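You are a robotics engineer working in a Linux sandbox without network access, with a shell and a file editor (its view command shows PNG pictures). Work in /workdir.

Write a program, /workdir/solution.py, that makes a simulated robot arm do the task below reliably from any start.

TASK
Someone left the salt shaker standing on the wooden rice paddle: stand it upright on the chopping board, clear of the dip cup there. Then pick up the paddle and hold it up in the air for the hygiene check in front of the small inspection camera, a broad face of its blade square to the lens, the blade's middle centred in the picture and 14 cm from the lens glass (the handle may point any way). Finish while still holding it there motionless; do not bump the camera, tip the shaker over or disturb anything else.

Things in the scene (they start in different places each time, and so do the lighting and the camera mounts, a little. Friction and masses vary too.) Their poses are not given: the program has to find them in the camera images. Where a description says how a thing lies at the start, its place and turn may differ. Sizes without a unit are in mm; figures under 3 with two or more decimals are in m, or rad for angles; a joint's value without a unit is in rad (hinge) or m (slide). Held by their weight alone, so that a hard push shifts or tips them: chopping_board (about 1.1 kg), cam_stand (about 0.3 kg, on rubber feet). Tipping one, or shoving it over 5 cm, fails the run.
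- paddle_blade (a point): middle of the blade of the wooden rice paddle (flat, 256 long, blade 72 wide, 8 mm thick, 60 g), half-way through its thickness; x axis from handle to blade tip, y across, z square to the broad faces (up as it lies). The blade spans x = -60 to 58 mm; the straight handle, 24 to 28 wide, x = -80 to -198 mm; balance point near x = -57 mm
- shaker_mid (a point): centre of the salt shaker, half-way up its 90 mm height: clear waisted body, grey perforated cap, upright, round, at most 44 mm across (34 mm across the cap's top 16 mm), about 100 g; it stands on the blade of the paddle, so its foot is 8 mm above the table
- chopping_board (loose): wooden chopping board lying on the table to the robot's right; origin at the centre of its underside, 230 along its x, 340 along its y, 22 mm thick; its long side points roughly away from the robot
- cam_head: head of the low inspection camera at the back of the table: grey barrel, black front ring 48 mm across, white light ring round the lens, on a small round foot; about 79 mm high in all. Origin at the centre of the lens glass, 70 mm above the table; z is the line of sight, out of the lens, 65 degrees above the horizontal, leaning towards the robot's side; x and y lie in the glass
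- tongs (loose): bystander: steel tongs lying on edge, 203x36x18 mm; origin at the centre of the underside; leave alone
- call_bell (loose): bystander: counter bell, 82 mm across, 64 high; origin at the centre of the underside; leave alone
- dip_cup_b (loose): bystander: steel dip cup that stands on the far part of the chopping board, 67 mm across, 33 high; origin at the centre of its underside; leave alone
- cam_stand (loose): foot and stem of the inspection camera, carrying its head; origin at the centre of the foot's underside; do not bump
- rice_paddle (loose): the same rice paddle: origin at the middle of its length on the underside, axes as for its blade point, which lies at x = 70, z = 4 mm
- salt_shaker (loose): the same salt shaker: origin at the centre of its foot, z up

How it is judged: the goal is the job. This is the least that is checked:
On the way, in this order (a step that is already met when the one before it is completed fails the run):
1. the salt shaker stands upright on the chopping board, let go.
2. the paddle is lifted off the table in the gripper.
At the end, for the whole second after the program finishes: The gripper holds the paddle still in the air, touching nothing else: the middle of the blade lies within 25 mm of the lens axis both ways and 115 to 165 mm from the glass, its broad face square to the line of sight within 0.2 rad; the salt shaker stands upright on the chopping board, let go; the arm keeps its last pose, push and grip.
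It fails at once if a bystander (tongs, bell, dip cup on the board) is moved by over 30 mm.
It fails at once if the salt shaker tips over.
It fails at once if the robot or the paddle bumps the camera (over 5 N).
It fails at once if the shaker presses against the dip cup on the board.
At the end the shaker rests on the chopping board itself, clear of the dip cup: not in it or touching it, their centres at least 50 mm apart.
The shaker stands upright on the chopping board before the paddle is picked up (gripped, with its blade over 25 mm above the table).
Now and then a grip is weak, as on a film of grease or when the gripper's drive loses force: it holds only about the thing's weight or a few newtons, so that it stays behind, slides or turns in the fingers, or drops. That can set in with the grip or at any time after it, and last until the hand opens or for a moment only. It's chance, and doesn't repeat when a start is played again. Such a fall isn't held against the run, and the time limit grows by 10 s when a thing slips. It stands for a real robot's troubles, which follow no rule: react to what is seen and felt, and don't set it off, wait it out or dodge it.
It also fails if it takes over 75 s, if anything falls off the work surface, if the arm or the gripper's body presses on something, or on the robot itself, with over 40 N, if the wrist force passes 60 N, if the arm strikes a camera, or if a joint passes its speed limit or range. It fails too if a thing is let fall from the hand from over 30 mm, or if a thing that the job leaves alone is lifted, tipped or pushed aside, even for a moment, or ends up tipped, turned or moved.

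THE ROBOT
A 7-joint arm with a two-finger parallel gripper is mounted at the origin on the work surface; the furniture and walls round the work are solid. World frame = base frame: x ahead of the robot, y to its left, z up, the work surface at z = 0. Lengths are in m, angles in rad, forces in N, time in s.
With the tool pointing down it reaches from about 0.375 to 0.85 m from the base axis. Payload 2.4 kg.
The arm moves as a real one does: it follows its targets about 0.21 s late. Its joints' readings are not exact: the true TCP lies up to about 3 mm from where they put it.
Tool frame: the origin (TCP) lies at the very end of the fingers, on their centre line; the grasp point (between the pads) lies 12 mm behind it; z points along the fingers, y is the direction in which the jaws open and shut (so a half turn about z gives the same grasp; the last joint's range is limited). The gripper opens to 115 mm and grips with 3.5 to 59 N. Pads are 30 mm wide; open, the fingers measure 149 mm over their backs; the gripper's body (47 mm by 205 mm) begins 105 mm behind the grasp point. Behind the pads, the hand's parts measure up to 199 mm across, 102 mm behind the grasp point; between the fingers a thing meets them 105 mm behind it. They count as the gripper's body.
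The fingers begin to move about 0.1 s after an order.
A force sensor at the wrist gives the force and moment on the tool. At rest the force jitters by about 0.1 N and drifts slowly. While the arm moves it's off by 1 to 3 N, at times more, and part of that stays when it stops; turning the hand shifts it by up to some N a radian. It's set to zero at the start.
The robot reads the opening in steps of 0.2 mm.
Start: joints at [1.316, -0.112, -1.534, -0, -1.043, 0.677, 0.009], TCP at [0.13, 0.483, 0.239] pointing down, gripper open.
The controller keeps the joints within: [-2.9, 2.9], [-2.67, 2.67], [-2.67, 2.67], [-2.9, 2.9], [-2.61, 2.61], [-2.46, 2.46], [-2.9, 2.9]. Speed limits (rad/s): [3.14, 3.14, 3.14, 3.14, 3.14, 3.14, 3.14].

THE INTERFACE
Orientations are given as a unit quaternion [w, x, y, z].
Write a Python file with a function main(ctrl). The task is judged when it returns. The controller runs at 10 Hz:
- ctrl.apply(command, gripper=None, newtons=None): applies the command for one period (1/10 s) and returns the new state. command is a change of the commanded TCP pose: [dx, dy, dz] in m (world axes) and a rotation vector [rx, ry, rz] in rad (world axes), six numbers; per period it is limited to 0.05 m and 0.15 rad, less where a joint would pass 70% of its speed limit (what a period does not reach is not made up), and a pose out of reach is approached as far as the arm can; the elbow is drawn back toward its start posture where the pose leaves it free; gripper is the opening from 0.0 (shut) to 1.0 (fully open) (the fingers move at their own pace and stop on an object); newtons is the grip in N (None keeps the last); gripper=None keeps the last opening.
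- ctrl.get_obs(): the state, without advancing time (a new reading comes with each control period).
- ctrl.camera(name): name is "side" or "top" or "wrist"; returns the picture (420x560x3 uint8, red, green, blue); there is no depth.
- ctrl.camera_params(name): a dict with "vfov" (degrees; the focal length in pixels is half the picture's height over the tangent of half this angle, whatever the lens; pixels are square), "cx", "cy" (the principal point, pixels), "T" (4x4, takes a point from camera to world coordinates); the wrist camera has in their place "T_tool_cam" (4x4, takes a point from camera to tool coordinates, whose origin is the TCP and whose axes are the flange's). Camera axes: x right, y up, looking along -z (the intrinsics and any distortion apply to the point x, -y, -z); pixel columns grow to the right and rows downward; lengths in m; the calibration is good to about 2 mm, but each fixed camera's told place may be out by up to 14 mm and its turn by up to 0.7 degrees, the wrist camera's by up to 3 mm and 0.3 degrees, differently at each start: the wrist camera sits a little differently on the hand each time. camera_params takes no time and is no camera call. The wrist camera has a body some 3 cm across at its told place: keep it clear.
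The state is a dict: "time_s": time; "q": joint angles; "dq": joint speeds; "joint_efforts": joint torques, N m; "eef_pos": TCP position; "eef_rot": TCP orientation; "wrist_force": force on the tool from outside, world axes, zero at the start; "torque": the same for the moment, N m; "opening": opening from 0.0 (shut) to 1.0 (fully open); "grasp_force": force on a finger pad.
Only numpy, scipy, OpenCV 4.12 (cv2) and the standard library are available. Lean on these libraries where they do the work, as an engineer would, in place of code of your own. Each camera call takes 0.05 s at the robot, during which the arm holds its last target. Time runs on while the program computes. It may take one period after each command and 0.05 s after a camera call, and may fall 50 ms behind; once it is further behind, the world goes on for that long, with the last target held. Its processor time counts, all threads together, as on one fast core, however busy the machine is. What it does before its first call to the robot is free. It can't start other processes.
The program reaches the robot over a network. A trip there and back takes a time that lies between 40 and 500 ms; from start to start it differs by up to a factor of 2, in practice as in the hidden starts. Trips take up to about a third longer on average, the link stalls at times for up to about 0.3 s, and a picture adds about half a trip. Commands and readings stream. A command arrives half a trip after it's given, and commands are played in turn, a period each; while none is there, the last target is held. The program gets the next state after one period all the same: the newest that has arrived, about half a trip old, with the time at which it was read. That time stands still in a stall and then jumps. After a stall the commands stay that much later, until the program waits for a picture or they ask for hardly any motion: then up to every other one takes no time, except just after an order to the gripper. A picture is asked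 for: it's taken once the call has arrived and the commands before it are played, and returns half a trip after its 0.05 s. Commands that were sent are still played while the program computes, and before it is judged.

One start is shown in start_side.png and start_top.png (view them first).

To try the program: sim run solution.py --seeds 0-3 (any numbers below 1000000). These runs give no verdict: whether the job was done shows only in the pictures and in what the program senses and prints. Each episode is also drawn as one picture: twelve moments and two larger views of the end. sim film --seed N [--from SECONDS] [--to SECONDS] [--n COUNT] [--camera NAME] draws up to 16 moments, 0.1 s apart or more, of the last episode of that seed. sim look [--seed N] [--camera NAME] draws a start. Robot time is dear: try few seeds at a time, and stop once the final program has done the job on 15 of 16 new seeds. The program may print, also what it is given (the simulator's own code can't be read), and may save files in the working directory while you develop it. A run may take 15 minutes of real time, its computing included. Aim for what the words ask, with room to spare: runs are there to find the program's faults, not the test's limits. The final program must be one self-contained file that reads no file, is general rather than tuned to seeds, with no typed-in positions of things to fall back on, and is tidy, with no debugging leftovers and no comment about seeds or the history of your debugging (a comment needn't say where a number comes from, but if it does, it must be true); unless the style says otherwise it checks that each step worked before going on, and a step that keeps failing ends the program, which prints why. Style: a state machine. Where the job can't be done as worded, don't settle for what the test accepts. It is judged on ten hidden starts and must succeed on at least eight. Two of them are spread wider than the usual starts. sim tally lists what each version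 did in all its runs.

View /workdir/start_side.png

View /workdir/start_top.png

```bash
cd /workdir; ls -la; sim --help; sim run --help; sim look --help; sim film --help; nproc; python3 -V
```

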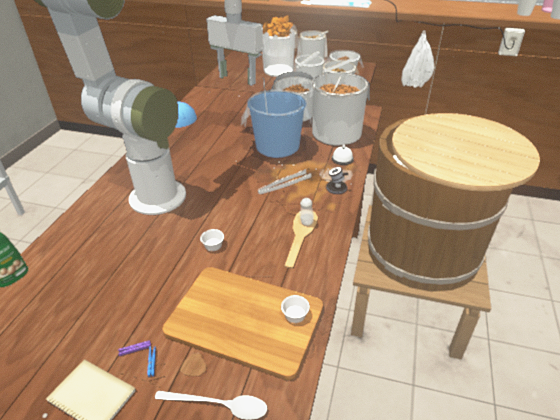

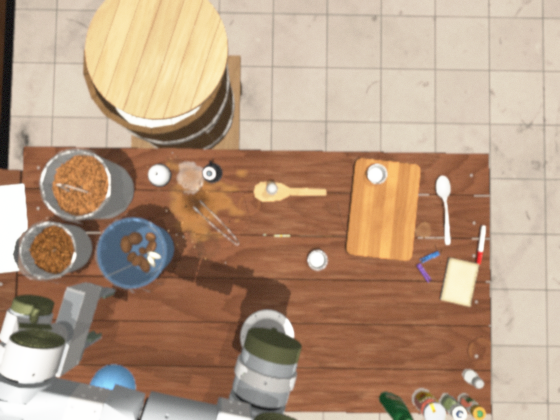

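```text
total 740
drwxr-xr-x  3 agent agent   4096 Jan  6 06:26 .
drwxr-xr-x 23 root  root    4096 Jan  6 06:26 ..
drwxr-xr-x  2 agent agent   4096 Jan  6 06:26 pics
-rw-r--r--  1 agent agent 401335 Jan  1  1970 start_side.png
-rw-r--r--  1 agent agent 343495 Jan  1  1970 start_top.png
usage: sim [-h] {run,look,film,tally} ...

positional arguments:
  {run,look,film,tally}

options:
  -h, --help            show this help message and exit
usage: sim run [-h] [--seeds SEEDS] [--film] program

positional arguments:
  program

options:
  -h, --help     show this help message and exit
  --seeds SEEDS
  --film
usage: sim look [-h] [--seed SEED] [--camera CAMERA]

options:
  -h, --help       show this help message and exit
  --seed SEED
  --camera CAMERA
usage: sim film [-h] [--seed SEED] [--from START] [--to STOP] [--n N]
                [--camera CAMERA]

options:
  -h, --help       show this help message and exit
  --seed SEED
  --from START
  --to STOP
  --n N
  --camera CAMERA
4
Python 3.13.15
```

```bash
cd /workdir; ls pics; for s in 1 2 3; do sim look --seed $s --camera top; done; sim look --seed 1 --camera wrist; sim look --seed 1; sim tally; python3 -c "import cv2,scipy,numpy;print(cv2.__version__,scipy.__version__,numpy.__version__)"; python3 -c "import matplotlib"; ls -la pics
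```

```text
picture: /workdir/pics/look_1.png
picture: /workdir/pics/look_2.png
picture: /workdir/pics/look_3.png
picture: /workdir/pics/look_4.png
picture: /workdir/pics/look_5.png
no runs yet
4.12.0 1.16.1 2.3.5
total 1652
drwxr-xr-x 2 agent agent   4096 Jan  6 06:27 .
drwxr-xr-x 3 agent agent   4096 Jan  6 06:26 ..
-rw-r--r-- 1 agent agent 342826 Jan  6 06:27 look_1.png
-rw-r--r-- 1 agent agent 347323 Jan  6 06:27 look_2.png
-rw-r--r-- 1 agent agent 342332 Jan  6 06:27 look_3.png
-rw-r--r-- 1 agent agent 240577 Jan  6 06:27 look_4.png
-rw-r--r-- 1 agent agent 404850 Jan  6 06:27 look_5.png
Traceback (most recent call last):
  File "<string>", line 1, in <module>
    import matplotlib
ModuleNotFoundError: No module named 'matplotlib'
```

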